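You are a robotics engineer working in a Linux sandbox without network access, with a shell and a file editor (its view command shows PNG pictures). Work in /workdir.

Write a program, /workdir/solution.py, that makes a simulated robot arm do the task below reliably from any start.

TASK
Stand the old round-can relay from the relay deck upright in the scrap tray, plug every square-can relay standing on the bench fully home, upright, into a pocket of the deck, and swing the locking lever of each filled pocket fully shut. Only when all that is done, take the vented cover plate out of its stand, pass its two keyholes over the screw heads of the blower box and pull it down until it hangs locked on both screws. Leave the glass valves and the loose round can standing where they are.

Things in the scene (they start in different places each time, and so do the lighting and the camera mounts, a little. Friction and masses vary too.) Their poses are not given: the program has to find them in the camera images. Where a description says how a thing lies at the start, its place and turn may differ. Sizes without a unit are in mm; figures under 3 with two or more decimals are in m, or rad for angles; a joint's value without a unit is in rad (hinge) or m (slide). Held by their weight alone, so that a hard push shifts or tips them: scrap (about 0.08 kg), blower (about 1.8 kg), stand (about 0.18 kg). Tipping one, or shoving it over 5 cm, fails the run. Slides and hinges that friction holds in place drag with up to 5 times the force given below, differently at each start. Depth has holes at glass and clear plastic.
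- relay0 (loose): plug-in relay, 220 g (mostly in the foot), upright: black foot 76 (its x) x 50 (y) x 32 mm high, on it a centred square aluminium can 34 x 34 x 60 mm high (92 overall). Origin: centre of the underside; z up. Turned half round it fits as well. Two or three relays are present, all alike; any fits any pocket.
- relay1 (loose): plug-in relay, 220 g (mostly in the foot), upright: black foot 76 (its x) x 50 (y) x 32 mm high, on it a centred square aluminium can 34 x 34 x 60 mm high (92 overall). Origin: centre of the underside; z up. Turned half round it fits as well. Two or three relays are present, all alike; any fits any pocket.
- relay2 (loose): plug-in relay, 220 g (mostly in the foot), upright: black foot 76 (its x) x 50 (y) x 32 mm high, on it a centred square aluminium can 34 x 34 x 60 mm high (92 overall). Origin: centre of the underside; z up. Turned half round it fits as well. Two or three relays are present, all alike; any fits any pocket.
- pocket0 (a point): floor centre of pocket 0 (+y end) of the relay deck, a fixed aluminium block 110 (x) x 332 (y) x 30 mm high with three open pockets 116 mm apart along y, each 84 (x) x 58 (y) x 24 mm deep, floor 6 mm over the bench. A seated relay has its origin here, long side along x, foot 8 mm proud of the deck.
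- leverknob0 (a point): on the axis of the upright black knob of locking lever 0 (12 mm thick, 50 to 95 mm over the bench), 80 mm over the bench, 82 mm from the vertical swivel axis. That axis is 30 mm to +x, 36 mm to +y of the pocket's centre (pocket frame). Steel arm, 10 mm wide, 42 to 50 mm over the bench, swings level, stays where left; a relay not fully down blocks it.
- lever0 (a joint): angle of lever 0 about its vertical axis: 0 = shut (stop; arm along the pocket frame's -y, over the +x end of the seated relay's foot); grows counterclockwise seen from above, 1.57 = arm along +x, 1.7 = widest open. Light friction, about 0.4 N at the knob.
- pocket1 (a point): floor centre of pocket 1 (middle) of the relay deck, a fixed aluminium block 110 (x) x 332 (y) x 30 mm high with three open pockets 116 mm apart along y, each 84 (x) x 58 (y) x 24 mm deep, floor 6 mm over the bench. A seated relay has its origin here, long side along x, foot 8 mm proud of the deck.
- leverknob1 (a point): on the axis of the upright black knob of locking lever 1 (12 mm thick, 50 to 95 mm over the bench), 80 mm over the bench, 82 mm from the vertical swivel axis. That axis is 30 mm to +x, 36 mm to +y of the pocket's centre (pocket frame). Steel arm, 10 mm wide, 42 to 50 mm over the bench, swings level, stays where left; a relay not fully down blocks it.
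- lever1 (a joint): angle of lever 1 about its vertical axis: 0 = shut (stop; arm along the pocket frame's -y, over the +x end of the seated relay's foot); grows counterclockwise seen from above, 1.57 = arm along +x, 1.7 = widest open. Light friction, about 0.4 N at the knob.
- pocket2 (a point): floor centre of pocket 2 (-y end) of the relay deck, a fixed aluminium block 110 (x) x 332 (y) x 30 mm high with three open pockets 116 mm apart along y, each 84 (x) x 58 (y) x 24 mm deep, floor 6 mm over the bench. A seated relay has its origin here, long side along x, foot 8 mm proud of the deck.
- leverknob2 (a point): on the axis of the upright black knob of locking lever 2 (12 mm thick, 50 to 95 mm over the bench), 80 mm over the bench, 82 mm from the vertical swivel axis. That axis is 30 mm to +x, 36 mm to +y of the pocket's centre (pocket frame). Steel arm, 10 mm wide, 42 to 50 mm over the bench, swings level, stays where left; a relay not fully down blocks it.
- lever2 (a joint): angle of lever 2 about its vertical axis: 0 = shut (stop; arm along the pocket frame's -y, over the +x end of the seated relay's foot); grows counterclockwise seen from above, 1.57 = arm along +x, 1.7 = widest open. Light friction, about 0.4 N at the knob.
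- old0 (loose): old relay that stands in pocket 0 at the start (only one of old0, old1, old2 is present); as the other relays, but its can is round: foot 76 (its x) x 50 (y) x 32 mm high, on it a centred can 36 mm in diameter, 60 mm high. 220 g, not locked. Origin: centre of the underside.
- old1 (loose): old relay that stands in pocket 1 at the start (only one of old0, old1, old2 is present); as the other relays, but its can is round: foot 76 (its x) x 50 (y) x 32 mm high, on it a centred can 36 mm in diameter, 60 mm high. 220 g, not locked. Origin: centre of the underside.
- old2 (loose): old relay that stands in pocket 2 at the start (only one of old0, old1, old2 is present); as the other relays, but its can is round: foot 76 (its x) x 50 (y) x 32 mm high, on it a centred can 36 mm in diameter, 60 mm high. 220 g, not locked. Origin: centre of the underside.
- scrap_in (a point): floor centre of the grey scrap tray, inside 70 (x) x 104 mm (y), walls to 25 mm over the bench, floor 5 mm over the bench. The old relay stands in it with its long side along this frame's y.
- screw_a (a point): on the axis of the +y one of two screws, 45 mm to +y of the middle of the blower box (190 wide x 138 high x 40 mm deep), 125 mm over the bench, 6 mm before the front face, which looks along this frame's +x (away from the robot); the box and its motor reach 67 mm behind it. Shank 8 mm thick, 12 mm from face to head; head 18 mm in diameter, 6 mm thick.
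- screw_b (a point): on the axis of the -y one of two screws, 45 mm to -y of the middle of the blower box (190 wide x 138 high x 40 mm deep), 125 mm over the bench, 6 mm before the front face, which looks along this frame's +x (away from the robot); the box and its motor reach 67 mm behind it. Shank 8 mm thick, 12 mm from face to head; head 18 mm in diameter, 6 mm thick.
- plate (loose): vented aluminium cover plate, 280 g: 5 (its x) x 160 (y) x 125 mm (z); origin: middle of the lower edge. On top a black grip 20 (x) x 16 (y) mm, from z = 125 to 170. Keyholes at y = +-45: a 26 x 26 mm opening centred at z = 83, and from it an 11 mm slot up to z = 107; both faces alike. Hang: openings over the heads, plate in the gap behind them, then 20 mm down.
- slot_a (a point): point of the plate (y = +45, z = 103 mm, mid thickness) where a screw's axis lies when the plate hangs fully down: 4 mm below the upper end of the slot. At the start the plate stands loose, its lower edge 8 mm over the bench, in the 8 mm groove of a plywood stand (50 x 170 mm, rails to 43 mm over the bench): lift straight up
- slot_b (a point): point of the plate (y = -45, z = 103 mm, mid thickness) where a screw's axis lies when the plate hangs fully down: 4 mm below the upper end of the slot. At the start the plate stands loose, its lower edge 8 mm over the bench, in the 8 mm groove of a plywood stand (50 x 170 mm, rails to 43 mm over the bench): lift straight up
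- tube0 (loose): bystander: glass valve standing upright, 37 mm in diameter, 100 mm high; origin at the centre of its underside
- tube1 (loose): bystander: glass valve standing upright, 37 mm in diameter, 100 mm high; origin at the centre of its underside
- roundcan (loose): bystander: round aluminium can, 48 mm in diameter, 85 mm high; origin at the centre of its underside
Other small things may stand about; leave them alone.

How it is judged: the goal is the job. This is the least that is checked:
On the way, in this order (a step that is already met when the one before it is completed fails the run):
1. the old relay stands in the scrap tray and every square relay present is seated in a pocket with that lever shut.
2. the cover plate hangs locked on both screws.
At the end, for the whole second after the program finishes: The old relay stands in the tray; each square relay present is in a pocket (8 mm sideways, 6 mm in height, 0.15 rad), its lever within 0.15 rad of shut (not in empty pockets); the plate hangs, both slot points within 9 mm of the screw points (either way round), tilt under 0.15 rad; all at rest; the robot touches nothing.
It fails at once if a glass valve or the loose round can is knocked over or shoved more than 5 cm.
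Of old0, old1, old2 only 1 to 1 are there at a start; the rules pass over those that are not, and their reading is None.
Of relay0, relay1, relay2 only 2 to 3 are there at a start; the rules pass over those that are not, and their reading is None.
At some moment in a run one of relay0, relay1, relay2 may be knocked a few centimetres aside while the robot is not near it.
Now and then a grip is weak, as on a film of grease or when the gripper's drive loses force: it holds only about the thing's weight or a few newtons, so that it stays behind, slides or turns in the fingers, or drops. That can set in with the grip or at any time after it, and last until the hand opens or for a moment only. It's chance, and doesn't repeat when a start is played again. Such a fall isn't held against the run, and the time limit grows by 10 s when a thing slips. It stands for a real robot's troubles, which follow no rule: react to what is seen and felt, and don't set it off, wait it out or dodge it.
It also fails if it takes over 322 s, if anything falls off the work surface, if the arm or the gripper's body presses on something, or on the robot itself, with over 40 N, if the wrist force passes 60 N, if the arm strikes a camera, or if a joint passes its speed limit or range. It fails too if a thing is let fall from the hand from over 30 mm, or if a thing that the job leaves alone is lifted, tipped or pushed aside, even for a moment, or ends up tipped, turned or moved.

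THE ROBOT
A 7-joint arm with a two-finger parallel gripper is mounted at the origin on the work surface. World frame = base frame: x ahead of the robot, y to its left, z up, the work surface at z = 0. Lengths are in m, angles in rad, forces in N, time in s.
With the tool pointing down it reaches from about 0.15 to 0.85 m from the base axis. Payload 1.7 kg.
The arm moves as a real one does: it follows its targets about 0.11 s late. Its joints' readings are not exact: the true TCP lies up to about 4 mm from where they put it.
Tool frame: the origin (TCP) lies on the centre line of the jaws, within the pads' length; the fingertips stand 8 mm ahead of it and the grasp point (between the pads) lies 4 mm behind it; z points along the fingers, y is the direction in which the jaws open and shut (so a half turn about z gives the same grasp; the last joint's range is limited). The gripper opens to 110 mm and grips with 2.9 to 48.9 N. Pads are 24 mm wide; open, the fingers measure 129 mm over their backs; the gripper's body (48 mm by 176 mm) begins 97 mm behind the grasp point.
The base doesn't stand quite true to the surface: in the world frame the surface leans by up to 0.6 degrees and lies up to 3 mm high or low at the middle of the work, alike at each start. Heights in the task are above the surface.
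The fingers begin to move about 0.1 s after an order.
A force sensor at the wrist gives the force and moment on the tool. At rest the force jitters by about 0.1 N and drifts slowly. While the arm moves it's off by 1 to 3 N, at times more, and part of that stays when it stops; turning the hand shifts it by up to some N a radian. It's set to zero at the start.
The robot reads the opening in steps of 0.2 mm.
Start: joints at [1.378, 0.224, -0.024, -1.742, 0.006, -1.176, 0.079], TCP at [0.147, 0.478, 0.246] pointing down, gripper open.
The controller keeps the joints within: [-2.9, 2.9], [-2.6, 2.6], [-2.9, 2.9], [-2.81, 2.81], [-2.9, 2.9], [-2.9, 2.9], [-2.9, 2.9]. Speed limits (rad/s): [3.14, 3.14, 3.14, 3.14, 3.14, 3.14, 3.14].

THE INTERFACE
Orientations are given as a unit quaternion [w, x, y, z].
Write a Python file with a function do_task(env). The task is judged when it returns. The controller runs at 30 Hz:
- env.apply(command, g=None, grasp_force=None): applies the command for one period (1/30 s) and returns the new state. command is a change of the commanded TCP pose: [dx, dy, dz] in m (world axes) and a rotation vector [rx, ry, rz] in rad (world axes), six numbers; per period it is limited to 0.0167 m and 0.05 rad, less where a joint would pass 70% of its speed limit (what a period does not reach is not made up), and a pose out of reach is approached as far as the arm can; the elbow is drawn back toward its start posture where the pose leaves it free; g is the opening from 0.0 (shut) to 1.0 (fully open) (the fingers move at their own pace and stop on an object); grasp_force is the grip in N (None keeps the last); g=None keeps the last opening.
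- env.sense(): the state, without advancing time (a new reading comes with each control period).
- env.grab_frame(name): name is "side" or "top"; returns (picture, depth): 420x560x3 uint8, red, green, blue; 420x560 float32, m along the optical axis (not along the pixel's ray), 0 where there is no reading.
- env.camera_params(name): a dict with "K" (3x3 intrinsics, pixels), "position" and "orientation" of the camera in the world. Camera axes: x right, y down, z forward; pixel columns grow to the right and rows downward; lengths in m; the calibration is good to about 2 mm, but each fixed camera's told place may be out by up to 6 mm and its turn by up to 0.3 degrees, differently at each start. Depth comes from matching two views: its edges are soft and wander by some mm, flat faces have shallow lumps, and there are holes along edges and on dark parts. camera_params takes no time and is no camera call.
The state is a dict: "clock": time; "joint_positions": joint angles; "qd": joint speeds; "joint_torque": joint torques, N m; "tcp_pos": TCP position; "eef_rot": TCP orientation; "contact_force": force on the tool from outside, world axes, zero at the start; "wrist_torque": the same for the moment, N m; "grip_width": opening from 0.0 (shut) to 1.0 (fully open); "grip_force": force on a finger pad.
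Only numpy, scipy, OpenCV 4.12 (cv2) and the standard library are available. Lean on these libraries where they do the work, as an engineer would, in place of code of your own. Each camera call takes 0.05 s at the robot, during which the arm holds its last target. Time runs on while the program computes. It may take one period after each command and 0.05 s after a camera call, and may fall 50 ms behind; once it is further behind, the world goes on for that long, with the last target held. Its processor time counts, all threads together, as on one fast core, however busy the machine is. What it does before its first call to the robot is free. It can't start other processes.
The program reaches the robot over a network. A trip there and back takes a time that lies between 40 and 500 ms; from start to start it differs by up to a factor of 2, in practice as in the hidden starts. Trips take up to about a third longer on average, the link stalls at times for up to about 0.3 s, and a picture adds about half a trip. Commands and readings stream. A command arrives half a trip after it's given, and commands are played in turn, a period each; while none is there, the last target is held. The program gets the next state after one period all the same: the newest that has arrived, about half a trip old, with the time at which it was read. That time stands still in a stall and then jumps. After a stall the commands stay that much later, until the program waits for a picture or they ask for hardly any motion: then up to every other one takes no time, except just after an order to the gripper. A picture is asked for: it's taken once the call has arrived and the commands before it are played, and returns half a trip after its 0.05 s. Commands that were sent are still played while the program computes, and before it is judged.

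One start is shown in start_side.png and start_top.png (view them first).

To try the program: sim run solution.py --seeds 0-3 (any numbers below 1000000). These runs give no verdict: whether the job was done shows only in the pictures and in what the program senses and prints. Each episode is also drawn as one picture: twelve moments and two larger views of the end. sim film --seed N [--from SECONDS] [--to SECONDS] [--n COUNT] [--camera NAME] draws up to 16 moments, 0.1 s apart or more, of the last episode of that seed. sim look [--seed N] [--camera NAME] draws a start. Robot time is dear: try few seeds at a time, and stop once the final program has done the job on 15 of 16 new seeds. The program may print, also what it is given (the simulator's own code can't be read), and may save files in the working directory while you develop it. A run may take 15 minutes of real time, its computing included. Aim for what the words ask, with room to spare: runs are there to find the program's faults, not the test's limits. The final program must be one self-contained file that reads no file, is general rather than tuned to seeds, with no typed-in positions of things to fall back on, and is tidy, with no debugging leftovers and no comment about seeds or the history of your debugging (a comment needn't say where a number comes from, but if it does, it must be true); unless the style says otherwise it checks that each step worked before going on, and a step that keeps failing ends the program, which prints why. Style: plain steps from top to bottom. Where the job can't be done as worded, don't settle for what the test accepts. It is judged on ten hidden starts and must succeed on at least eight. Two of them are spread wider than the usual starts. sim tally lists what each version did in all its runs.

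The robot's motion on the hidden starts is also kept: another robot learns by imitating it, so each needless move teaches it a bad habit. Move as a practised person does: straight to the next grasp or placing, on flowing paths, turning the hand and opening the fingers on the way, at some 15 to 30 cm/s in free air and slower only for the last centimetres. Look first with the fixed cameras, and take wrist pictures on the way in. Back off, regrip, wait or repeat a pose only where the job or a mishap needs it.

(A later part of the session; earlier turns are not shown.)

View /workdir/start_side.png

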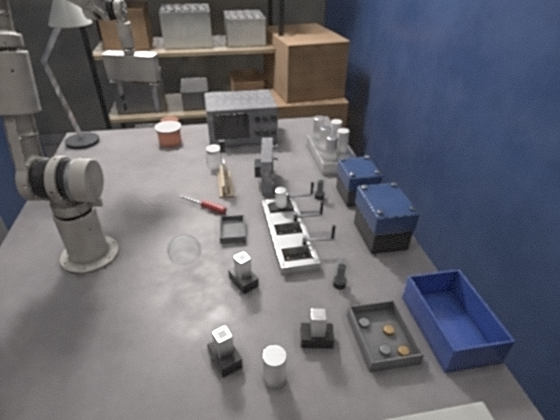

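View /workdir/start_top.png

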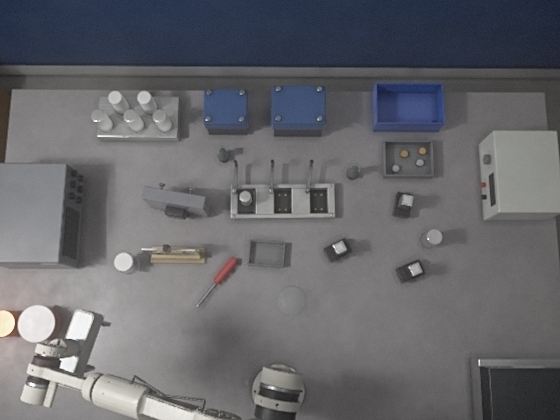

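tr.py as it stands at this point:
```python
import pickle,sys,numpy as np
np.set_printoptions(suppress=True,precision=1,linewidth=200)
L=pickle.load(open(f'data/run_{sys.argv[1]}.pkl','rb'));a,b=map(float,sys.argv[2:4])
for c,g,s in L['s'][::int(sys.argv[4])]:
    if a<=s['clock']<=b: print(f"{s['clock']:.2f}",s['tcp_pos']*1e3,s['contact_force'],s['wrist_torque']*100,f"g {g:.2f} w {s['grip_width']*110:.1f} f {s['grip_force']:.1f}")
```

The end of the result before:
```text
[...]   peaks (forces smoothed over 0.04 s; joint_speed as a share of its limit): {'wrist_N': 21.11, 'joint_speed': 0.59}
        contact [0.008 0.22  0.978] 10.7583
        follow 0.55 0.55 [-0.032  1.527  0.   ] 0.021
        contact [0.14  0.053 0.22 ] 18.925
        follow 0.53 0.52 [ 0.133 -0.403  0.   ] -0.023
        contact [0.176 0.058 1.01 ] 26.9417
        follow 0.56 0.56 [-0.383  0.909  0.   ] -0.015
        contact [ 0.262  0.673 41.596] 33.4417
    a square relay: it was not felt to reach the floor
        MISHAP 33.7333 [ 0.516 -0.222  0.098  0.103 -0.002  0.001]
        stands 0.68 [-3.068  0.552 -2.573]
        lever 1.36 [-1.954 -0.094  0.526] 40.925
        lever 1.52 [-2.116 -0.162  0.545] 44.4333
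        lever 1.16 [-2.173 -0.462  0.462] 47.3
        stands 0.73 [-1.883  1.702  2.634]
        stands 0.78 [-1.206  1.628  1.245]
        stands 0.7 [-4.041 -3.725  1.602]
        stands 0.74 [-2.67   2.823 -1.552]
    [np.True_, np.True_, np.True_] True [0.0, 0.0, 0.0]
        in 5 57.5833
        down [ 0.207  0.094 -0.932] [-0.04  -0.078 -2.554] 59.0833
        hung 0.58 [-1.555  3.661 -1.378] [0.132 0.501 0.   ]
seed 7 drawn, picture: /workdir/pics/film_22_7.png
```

```bash
cd /workdir; python3 tr.py 2 16.3 17.5 1; echo; python3 tr.py 7 32.9 33.8 1; echo; python3 tr.py 5 21.7 22.7 2; echo; python3 tr.py 6 6.6 7.7 2;echo; python3 tr.py 6 40.3 41.3 2; python3 - <<'E'
import pickle,numpy as np
for sd in (0,6):
    L=pickle.load(open(f'data/run_{sd}.pkl','rb'))['s'];s=max((x[2] for x in L),key=lambda s:np.linalg.norm(s['contact_force']));print(s['clock'],s['contact_force'])
E
python3 tr.py 5 49.5 52.5 3
```

```text
16.32 [567.4  -4.1 172.1] [ 0.9 -0.1 -1.1] [-1.3  0.2 -0.4] g 0.00 w 33.9 f 19.9
16.36 [566.4   4.8 172.1] [ 1.1 -0.6 -1.3] [-0.4 -0.1 -0.8] g 0.00 w 33.9 f 19.9
16.39 [565.4  13.7 172.2] [ 0.6 -1.  -2.1] [-0.4  1.6  0.1] g 0.00 w 33.9 f 19.9
16.43 [564.5  22.6 172.2] [ 0.1 -0.1 -2.4] [0.7 1.4 0.5] g 0.00 w 33.9 f 19.9
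16.46 [563.6  31.4 172.1] [-0.4 -0.8 -2.8] [ 2.8  1.2 -0.2] g 0.00 w 33.9 f 19.9
16.49 [562.9  39.8 171.5] [ 0.2 -1.2 -2.4] [5.3 2.4 0.3] g 0.00 w 33.9 f 19.9
16.52 [562.2  47.7 170.5] [ 0.4 -0.6 -2.5] [9.3 1.8 0.2] g 0.00 w 33.9 f 19.9
16.56 [561.7  54.8 168.9] [-0.1 -0.7 -1.3] [11.3  2.7 -1. ] g 0.00 w 33.9 f 19.9
16.59 [561.4  60.8 166.2] [ 0.5  0.2 -0.6] [13.4  2.5  0.6] g 0.00 w 33.9 f 19.9
16.62 [561.1  65.7 162.3] [-0.2  1.9 -1.5] [13.9  1.   0.5] g 0.00 w 33.9 f 19.9
16.66 [560.7  69.5 157.4] [ 0.2  0.4 -2.2] [5.9 1.  1.4] g 0.00 w 33.9 f 19.9
16.68 [560.3  71.9 153. ] [-1.3  1.3 -2.3] [11.6  1.2 -0.1] g 0.00 w 33.9 f 19.9
16.73 [559.7  74.6 145.2] [-1.2  0.1 -2.5] [11.1  1.9  0.5] g 0.00 w 33.9 f 19.9
16.76 [559.3  75.7 138.8] [-1.2  0.  -1.7] [ 8.8  1.3 -0.2] g 0.00 w 33.9 f 19.9
16.79 [559.   76.  132.5] [-0.6 -0.1 -2.8] [ 2.8  1.5 -0.1] g 0.00 w 33.9 f 19.9
16.82 [558.7  76.  126.6] [-0.7 -0.1 -2.3] [ 1.7 -0.  -0.4] g 0.00 w 33.9 f 19.9
16.86 [558.5  75.7 121.1] [-0.  -0.5 -2.4] [-1.8  1.  -0.1] g 0.00 w 33.9 f 19.9
16.89 [558.4  75.5 116.2] [-0.7 -0.7 -1.7] [-1.   1.5 -0.3] g 0.00 w 33.9 f 19.9
16.93 [558.4  75.3 111.8] [-0.2 -0.5 -1.7] [-2.   0.6  0.5] g 0.00 w 33.9 f 19.9
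16.96 [558.5  75.2 107.8] [ 0.5  0.4 -2.7] [-2.3  0.8 -0.7] g 0.00 w 33.9 f 19.9
16.98 [558.6  75.1 105. ] [ 0.1 -0.3 -3.4] [-0.3  2.2  0.4] g 0.00 w 33.9 f 19.9
17.02 [558.7  74.8 100.9] [-1.8 -1.1  7. ] [-12.3   9.1  -6.8] g 0.00 w 33.9 f 20.1
17.05 [559.1  74.2  99.3] [-4.3 -3.3 18.9] [-43.8  22.3  -5. ] g 0.00 w 33.9 f 20.0
17.09 [560.4  73.2  97.6] [-3.7 -3.8 18.7] [-56.2  20.4  -4.6] g 0.55 w 33.9 f 20.0
17.12 [561.3  72.6  96.4] [-2.9 -4.  17.3] [-59.4  -6.1  -8.3] g 0.55 w 33.9 f 20.0
17.16 [561.8  72.4  96.2] [ 1.7 -1.4  7.1] [ -7.5 -85.2  -9.6] g 0.55 w 33.9 f 20.0
17.19 [560.8  73.   97. ] [ 0.1 -0.5 -3.3] [ 0.5 -8.4 -0.1] g 0.55 w 33.9 f 19.9
17.23 [559.   73.8  98.1] [-0.9  0.6 -2.3] [1.3 8.7 0.3] g 0.55 w 34.1 f 4.7
17.25 [558.3  74.2  98.9] [-2.3  0.   0.2] [-6.7 32.8  0.8] g 0.55 w 35.8 f 0.6
17.29 [558.1  74.7  99.9] [-0.7 -0.  -0.2] [-4.3 14.1  0.4] g 0.55 w 40.4 f 0.4
17.32 [558.3  74.8 100.4] [-0.4  0.1 -0.2] [-4.8  9.6  0.7] g 0.55 w 45.0 f 0.3
17.36 [558.5  74.9 100.7] [-0.4  0.1 -0.3] [-4.5  7.6 -0. ] g 0.55 w 50.1 f 0.2
17.39 [558.5  74.9 100.8] [ 0.   0.3 -0.2] [ 1.   2.  -0.4] g 0.55 w 54.7 f 0.1
17.43 [558.5  74.9 101. ] [-0.5  0.3 -0.7] [ 3.8 11.4 -0.1] g 0.55 w 57.4 f 0.3
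17.46 [558.7  74.9 101.3] [-0.  -0.1 -0.3] [-0.9  0.8 -0.4] g 0.55 w 58.7 f 0.0
17.49 [558.9  74.9 101.5] [ 0.1 -0.2 -0.4] [-1.5  0.9 -0. ] g 0.55 w 59.3 f 0.0

32.90 [ 497.8 -247.2  165.2] [-0.   0.8 -0.6] [ 4.5 -2.4  0.6] g 0.00 w 33.9 f 19.8
32.93 [ 502.5 -241.9  163.2] [ 0.2  0.9 -0.5] [ 8.2 -3.2  0.8] g 0.00 w 33.9 f 19.8
32.97 [ 506.7 -237.4  160.2] [ 0.2  1.9 -1. ] [10.5  0.4  0.7] g 0.00 w 33.9 f 19.8
33.00 [ 510.4 -234.1  156.3] [ 0.6  0.7 -0.3] [ 8.2 -6.6  0.2] g 0.00 w 33.9 f 19.8
33.03 [ 513.2 -231.6  151.5] [-0.3  1.5 -0.5] [ 6.6 -9.2 -0.3] g 0.00 w 33.9 f 19.8
33.08 [ 515.3 -229.4  144.3] [ 0.2 -0.1 -0.5] [-1.5 -4.1  0.5] g 0.00 w 33.9 f 19.8
33.11 [ 516.1 -227.8  138. ] [ 0.9  0.4 -0.6] [ 2.4 -4.8 -1.3] g 0.00 w 33.9 f 19.8
33.13 [ 516.4 -227.   133.1] [-0.6 -0.4 -1. ] [ 3.3 -3.9 -0.7] g 0.00 w 33.9 f 19.8
33.17 [ 516.3 -226.3  125.2] [ 0.3  0.3 -2.7] [ 2.9 -2.4 -0.2] g 0.00 w 33.9 f 19.8
33.21 [ 516.  -226.1  119.4] [-0.4 -0.6 -2.3] [ 0.6 -0.9  0.2] g 0.00 w 33.9 f 19.8
33.23 [ 515.8 -226.2  115.4] [-0.1 -0.6 -2.2] [-1.7  0.6  0.1] g 0.00 w 33.9 f 19.8
33.27 [ 515.4 -226.3  109.4] [ 0.1 -0.9 -2.5] [-1.   0.7 -0.6] g 0.00 w 33.9 f 19.8
33.30 [ 515.4 -226.5  106.1] [-0.  -0.5 -2.8] [-1.8  1.7  0.8] g 0.00 w 33.9 f 19.8
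33.33 [ 515.3 -226.7  102.2] [ 0.4 -0.5 -2.3] [-2.7 -0.   0.3] g 0.00 w 33.9 f 19.8
33.37 [ 515.2 -226.9   98.6] [ 0.6 -1.  -2.4] [-2.5  0.9  0.3] g 0.00 w 33.9 f 19.8
33.40 [ 515.  -227.2   95.7] [-2.8 -0.8 10.3] [19.1 37.5  3.8] g 0.00 w 33.9 f 20.1
33.44 [ 515.  -228.3   93. ] [-2.9 -1.7  8.8] [ 1.  41.2  4.5] g 0.00 w 33.9 f 20.0
33.47 [ 515.1 -228.9   91.5] [-2.9 -2.9  9.1] [-24.5  47.4   3. ] g 0.55 w 33.9 f 20.0
33.51 [ 515.3 -229.5   89. ] [ 0.8 -2.6 -2.2] [-48.2  -2.   -7.3] g 0.55 w 33.9 f 20.0
33.53 [ 515.  -229.6   88. ] [ 0.4 -4.  -4.9] [-86.8   5.2 -11.3] g 0.55 w 33.9 f 20.0
33.57 [ 514.  -229.2   88.8] [-0.2 -4.6 -2.9] [-105.1   11.1  -14.7] g 0.55 w 33.9 f 20.0
33.61 [ 512.9 -228.7   91.1] [-1.7 -2.2 -0.2] [-13.3  13.1  -0.4] g 0.55 w 34.1 f 0.1
33.63 [ 513.3 -228.    92.6] [-1.3 -0.3 -0.3] [ 1.2  3.8 -0.9] g 0.55 w 35.5 f 0.0
33.67 [ 514.4 -227.1   94.2] [-0.5 -0.2  0.2] [1.8 0.1 1.3] g 0.55 w 39.3 f 0.0
33.70 [ 515.3 -226.8   95.3] [-1.5  0.2 -0.4] [-25.1 -24.8   0.1] g 0.55 w 43.8 f 1.5
33.73 [ 515.8 -226.6   95.9] [ 0.3 -0.6  0.2] [-3.2 -3.  -0.3] g 0.55 w 48.6 f 0.0
33.77 [ 515.8 -226.5   96.1] [ 0.1 -0.5  0.1] [-1.  -1.3 -0.9] g 0.55 w 53.6 f 0.0

21.71 [ 596.5 -319.7   46.8] [ 0.5 -0.7  0. ] [-5.5 -4.6 -3.9] g 0.00 w 55.5 f 0.0
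21.77 [ 596.5 -319.7   46.6] [ 0.6 -0.8  0.3] [-6.4 -3.8 -3.7] g 0.00 w 46.5 f 0.0
21.83 [ 596.4 -319.6   46.6] [ 0.8 -0.7 -0. ] [-4.5 -2.2 -3.9] g 0.00 w 37.4 f 0.0
21.90 [ 596.5 -319.7   46.6] [ 0.8 -1.  -0.8] [-11.   -3.5  -4.2] g 0.00 w 34.1 f 19.7
21.97 [ 596.4 -319.6   46.6] [ 0.8 -1.1 -1.6] [-10.4  -5.   -4.2] g 0.00 w 34.1 f 19.7
22.03 [ 596.4 -319.6   46.6] [ 0.6 -0.9 -2.2] [-9.3 -2.7 -3.4] g 0.00 w 34.1 f 19.7
22.10 [ 596.5 -319.5   46.9] [ 0.8 -0.8 -3.2] [-8.  -1.4 -3.9] g 0.00 w 33.9 f 20.0
22.17 [ 596.2 -319.3   48.1] [ 1.  -0.7 -3.2] [-5.8 -4.7 -4.3] g 0.00 w 33.9 f 20.0
22.24 [ 595.2 -318.8   51.2] [ 0.7 -0.5 -3.1] [-5.2 -0.2 -3.7] g 0.00 w 33.9 f 20.0
22.31 [ 595.2 -318.9   56.7] [ 0.3 -0.4 -3.7] [-4.7 -0.9 -3.7] g 0.00 w 33.9 f 20.0
22.37 [ 595.6 -319.2   63.5] [ 0.5 -0.2 -2.8] [-5.  -4.  -2.8] g 0.00 w 33.9 f 20.0
22.43 [ 596.  -319.5   73. ] [ 0.5 -0.4 -2.9] [-6.5 -3.4 -3.9] g 0.00 w 33.9 f 20.0
22.51 [ 596.3 -319.7   86.1] [-0.2 -2.  -3.4] [-5.1 -2.8 -3.7] g 0.00 w 33.9 f 20.0
22.57 [ 596.4 -319.8   98.1] [ 0.7 -1.6 -0.5] [-6.7 12.1 -4.1] g 0.00 w 31.8 f 4.6
22.64 [ 596.8 -320.2  116.6] [ 0.4 -1.2  0.5] [-6.5 -3.9 -3.7] g 0.55 w 9.3 f 0.0
22.70 [ 597.2 -320.2  131.7] [0.7 0.2 1.2] [-8.9 -3.7 -4.5] g 0.55 w 2.7 f 0.0

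6.65 [547.4  13.   54.6] [-0.4 -0.  -0.1] [ 0.   0.5 -1.5] g 0.00 w 59.9 f 0.0
6.72 [547.5  13.   54.7] [-0.2  0.1 -0. ] [-0.4  0.8 -0.7] g 0.00 w 53.4 f 0.0
6.79 [547.5  13.   54.9] [-0.2  0.   0.3] [-0.7  1.4  0. ] g 0.00 w 44.0 f 0.0
6.86 [547.6  13.   55. ] [ 1.2  0.3 -0.6] [  2.3 -16.6  -0.3] g 0.00 w 35.5 f 20.0
6.92 [547.5  13.1  55. ] [ 0.1  0.1 -0.9] [-0.6 -3.2 -0.9] g 0.00 w 35.5 f 20.0
6.98 [547.5  13.1  55. ] [-0.1  0.1 -1.2] [-0.4 -1.1  1.2] g 0.00 w 35.5 f 20.0
7.05 [547.4  13.1  55. ] [-0.6  0.2 -1.6] [ 0.1  7.2 -1.1] g 0.00 w 35.5 f 18.9
7.12 [547.5  13.1  55.6] [-0.5  0.3 -1.7] [-0.1  7.7 -0.3] g 0.00 w 35.5 f 18.0
7.19 [546.9  13.   57.6] [ 0.3 -0.  -2.2] [-1.8 -3.5  0.2] g 0.00 w 35.5 f 18.0
7.26 [546.1  12.9  61.5] [-0.4  0.1 -2.5] [-0.7 -0.1  0.6] g 0.00 w 35.5 f 18.0
7.33 [546.2  12.9  67.8] [-0.5  0.3 -1.5] [-1.3  7.4  0.5] g 0.00 w 35.5 f 18.0
7.39 [546.6  12.9  76.1] [-0.4  0.8 -1.4] [-0.2  6.7 -1.1] g 0.00 w 35.5 f 18.0
7.45 [547.   12.9  84.9] [-0.5  0.3 -1.4] [-0.6  8.4 -1.1] g 0.00 w 35.5 f 18.0
7.53 [547.1  12.9  98.6] [-0.7 -0.9 -3. ] [0.  2.2 0.2] g 0.00 w 35.1 f 18.0
7.58 [547.2  12.8 111.3] [-0.9 -1.3 -0.1] [-0.9  0.6 -0.5] g 0.00 w 25.9 f 0.0
7.65 [547.6  12.8 127.6] [ 0.1  0.3 -0.6] [ 0.1 -0.3 -0.9] g 0.55 w 7.6 f 0.0

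40.35 [ 396.4 -345.9   46.9] [ 0.3 -1.1 -1.7] [-6.8 -2.6  1.7] g 0.00 w 34.3 f 19.6
40.42 [ 396.4 -345.9   46.9] [ 0.2 -0.7 -1.5] [-5.4 -1.3  2. ] g 0.00 w 34.3 f 19.6
40.48 [ 396.3 -345.8   46.9] [ 0.4  0.4 -0.4] [10.3 -4.8 19.7] g 0.00 w 33.9 f 21.7
40.55 [ 396.5 -346.    47.3] [ 0.5 -0.5 -1.4] [-3.1  0.6  1. ] g 0.00 w 33.9 f 15.1
40.61 [ 396.3 -345.9   48.3] [ 0.9 -0.6 -1.4] [-11.2  -3.1   2.6] g 0.00 w 33.9 f 14.9
40.68 [ 395.5 -345.3   51.4] [ 0.2 -1.1 -1.5] [-9.3 -0.2  3.1] g 0.00 w 33.9 f 14.9
40.75 [ 395.4 -345.2   56.6] [-0.3 -0.5 -2.3] [-5.1  0.2  1.6] g 0.00 w 33.9 f 14.9
40.75 [ 395.4 -345.2   56.6] [-0.3 -0.5 -2.3] [-5.1  0.2  1.6] g 0.00 w 33.9 f 14.9
40.88 [ 396.4 -345.8   72.6] [ 0.7 -0.2  0.2] [2.4 0.2 1.7] g 0.00 w 33.9 f 14.9
40.94 [ 397.5 -346.6   77.4] [ 0.8 -1.1 -0.9] [-3.5 -0.6  2. ] g 0.00 w 33.9 f 14.9
41.01 [ 396.8 -346.2   81.3] [ 1.2 -0.4 -2.6] [-11.6  -2.    2.8] g 0.00 w 33.9 f 14.9
41.08 [ 395.7 -345.3   90.3] [ 0.3 -0.2 -3.3] [-6.2  0.5  2.2] g 0.00 w 33.9 f 14.9
41.15 [ 396.  -345.7  106.5] [ 0.  -1.6 -1.1] [-3.3 -1.3  2.8] g 0.00 w 22.5 f 0.0
41.22 [ 396.7 -346.1  123.5] [ 0.6 -0.8  0.3] [-5.6 -0.4  3.7] g 0.55 w 6.1 f 0.0
41.28 [ 398.5 -344.9  139.8] [-0.3 -0.9 -0.3] [-6.5  2.6  2.3] g 0.55 w 1.5 f 0.0
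10.7167 [-8.73371306 -0.48962223 32.48135224]
18.775 [-6.8083095  -0.10788641 34.35566691]
49.58 [523.9 415.7 183. ] [ 0.4 -0.  -2.9] [-2.4 -0.3  1. ] g 0.00 w 15.8 f 25.0
49.68 [522.1 414.6 183.4] [ 0.2  0.2 -2.9] [-2.6 -1.4  0.3] g 0.00 w 15.8 f 25.0
49.78 [520.2 413.4 183.5] [-0.2  0.1 -2.3] [-1.8 -0.1  1.7] g 0.00 w 15.8 f 25.0
49.89 [518.2 412.1 183.5] [ 0.1 -0.  -2.8] [-1.  -0.9  0.4] g 0.00 w 15.8 f 25.0
49.99 [516.3 410.9 183.5] [ 0.5  0.1 -2.3] [-2.6 -0.2  0. ] g 0.00 w 15.8 f 25.0
50.08 [514.6 409.8 183.5] [ 0.4  0.3 -2.7] [-3.  -2.2 -0.8] g 0.00 w 15.8 f 25.0
50.19 [512.6 408.6 183.5] [-0.2 -0.1 -2.8] [-2.5 -0.8  0.8] g 0.00 w 15.8 f 25.0
50.28 [511.  407.6 183.5] [ 0.1  0.  -2.8] [-4.   0.4  0. ] g 0.00 w 15.8 f 25.0
50.38 [509.7 406.8 183.5] [ 0.1  0.  -2.6] [-2.7 -0.1 -0.7] g 0.00 w 15.8 f 25.0
50.49 [509.2 406.5 183.6] [ 0.2 -0.  -2.8] [-0.9 -1.2 -0.3] g 0.00 w 15.8 f 25.0
50.59 [509.1 406.4 183.6] [ 0.3  0.  -2.8] [-2.3 -1.7 -0.7] g 0.00 w 15.8 f 25.0
50.68 [509.  406.3 183.6] [ 0.2  0.1 -2.8] [-0.7 -2.6  0.4] g 0.00 w 15.8 f 25.0
50.78 [509.  406.3 183.6] [ 0.5  0.  -2.9] [-2.6 -2.2 -0.8] g 0.00 w 15.8 f 25.0
50.89 [509.4 406.6 183.4] [ 0.2 -0.2 -2.6] [-0.3 -2.4 -1.3] g 0.00 w 15.8 f 25.0
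50.99 [509.4 406.6 181.3] [ 0.5 -0.  -2.7] [-2.  -1.8  0.6] g 0.00 w 15.8 f 25.0
51.09 [509.1 406.5 178.5] [ 0.1  0.  -2.8] [-4.3 -0.7  0.3] g 0.00 w 15.8 f 25.0
51.19 [509.  406.5 175.9] [ 0.1 -0.2 -2.8] [-2.2  0.2  0.5] g 0.00 w 15.8 f 25.0
51.28 [509.  406.4 173.8] [-0.1  0.1 -2.4] [-2.6  0.2  0.3] g 0.00 w 15.8 f 25.0
51.38 [509.  406.5 171.6] [ 0.1  0.2 -2.8] [-1.5 -1.4 -0.3] g 0.00 w 15.8 f 25.0
51.48 [509.1 406.4 169.5] [ 0.4 -0.3 -2.8] [-15.2  -9.7  -0.3] g 0.00 w 15.8 f 25.0
51.59 [509.1 406.3 167.3] [ 0.2 -0.3 -2.5] [-9.6 -5.7  0.4] g 0.00 w 15.8 f 25.0
51.68 [509.1 406.3 165.8] [ 0.5 -0.3 -2.5] [-13.9  -8.2  -1.2] g 0.00 w 15.8 f 25.0
51.79 [509.1 406.3 164.4] [ 0.3 -0.6 -2.9] [-14.2 -10.    0.8] g 0.00 w 15.8 f 25.0
51.89 [509.1 406.3 163.2] [ 0.5 -0.7 -2.9] [-17.3  -9.9  -0.8] g 0.00 w 15.8 f 25.0
51.99 [509.1 406.3 162. ] [ 0.4 -0.6 -2.5] [-20.1 -11.1   0.1] g 0.00 w 15.8 f 25.0
52.08 [509.3 406.4 161.7] [-0.5 -1.5  2.9] [-32.1   9.7  -1.1] g 0.00 w 15.8 f 25.0
52.18 [509.8 406.7 161.5] [-0.7 -1.5  7.1] [-36.1  17.2  -0.3] g 0.40 w 15.8 f 25.0
52.29 [509.5 406.7 161.5] [ 0.4 -0.2  0.3] [-1.9 -2.2  0.1] g 0.40 w 16.4 f 0.0
52.39 [509.1 407.  161.5] [ 0.1 -0.1 -0. ] [-1.9 -1.8  1.5] g 0.40 w 28.2 f 0.0
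52.48 [509.  406.7 161.5] [ 0.3 -0.3  0. ] [-2.5 -1.3  1.5] g 0.40 w 40.6 f 0.0
```

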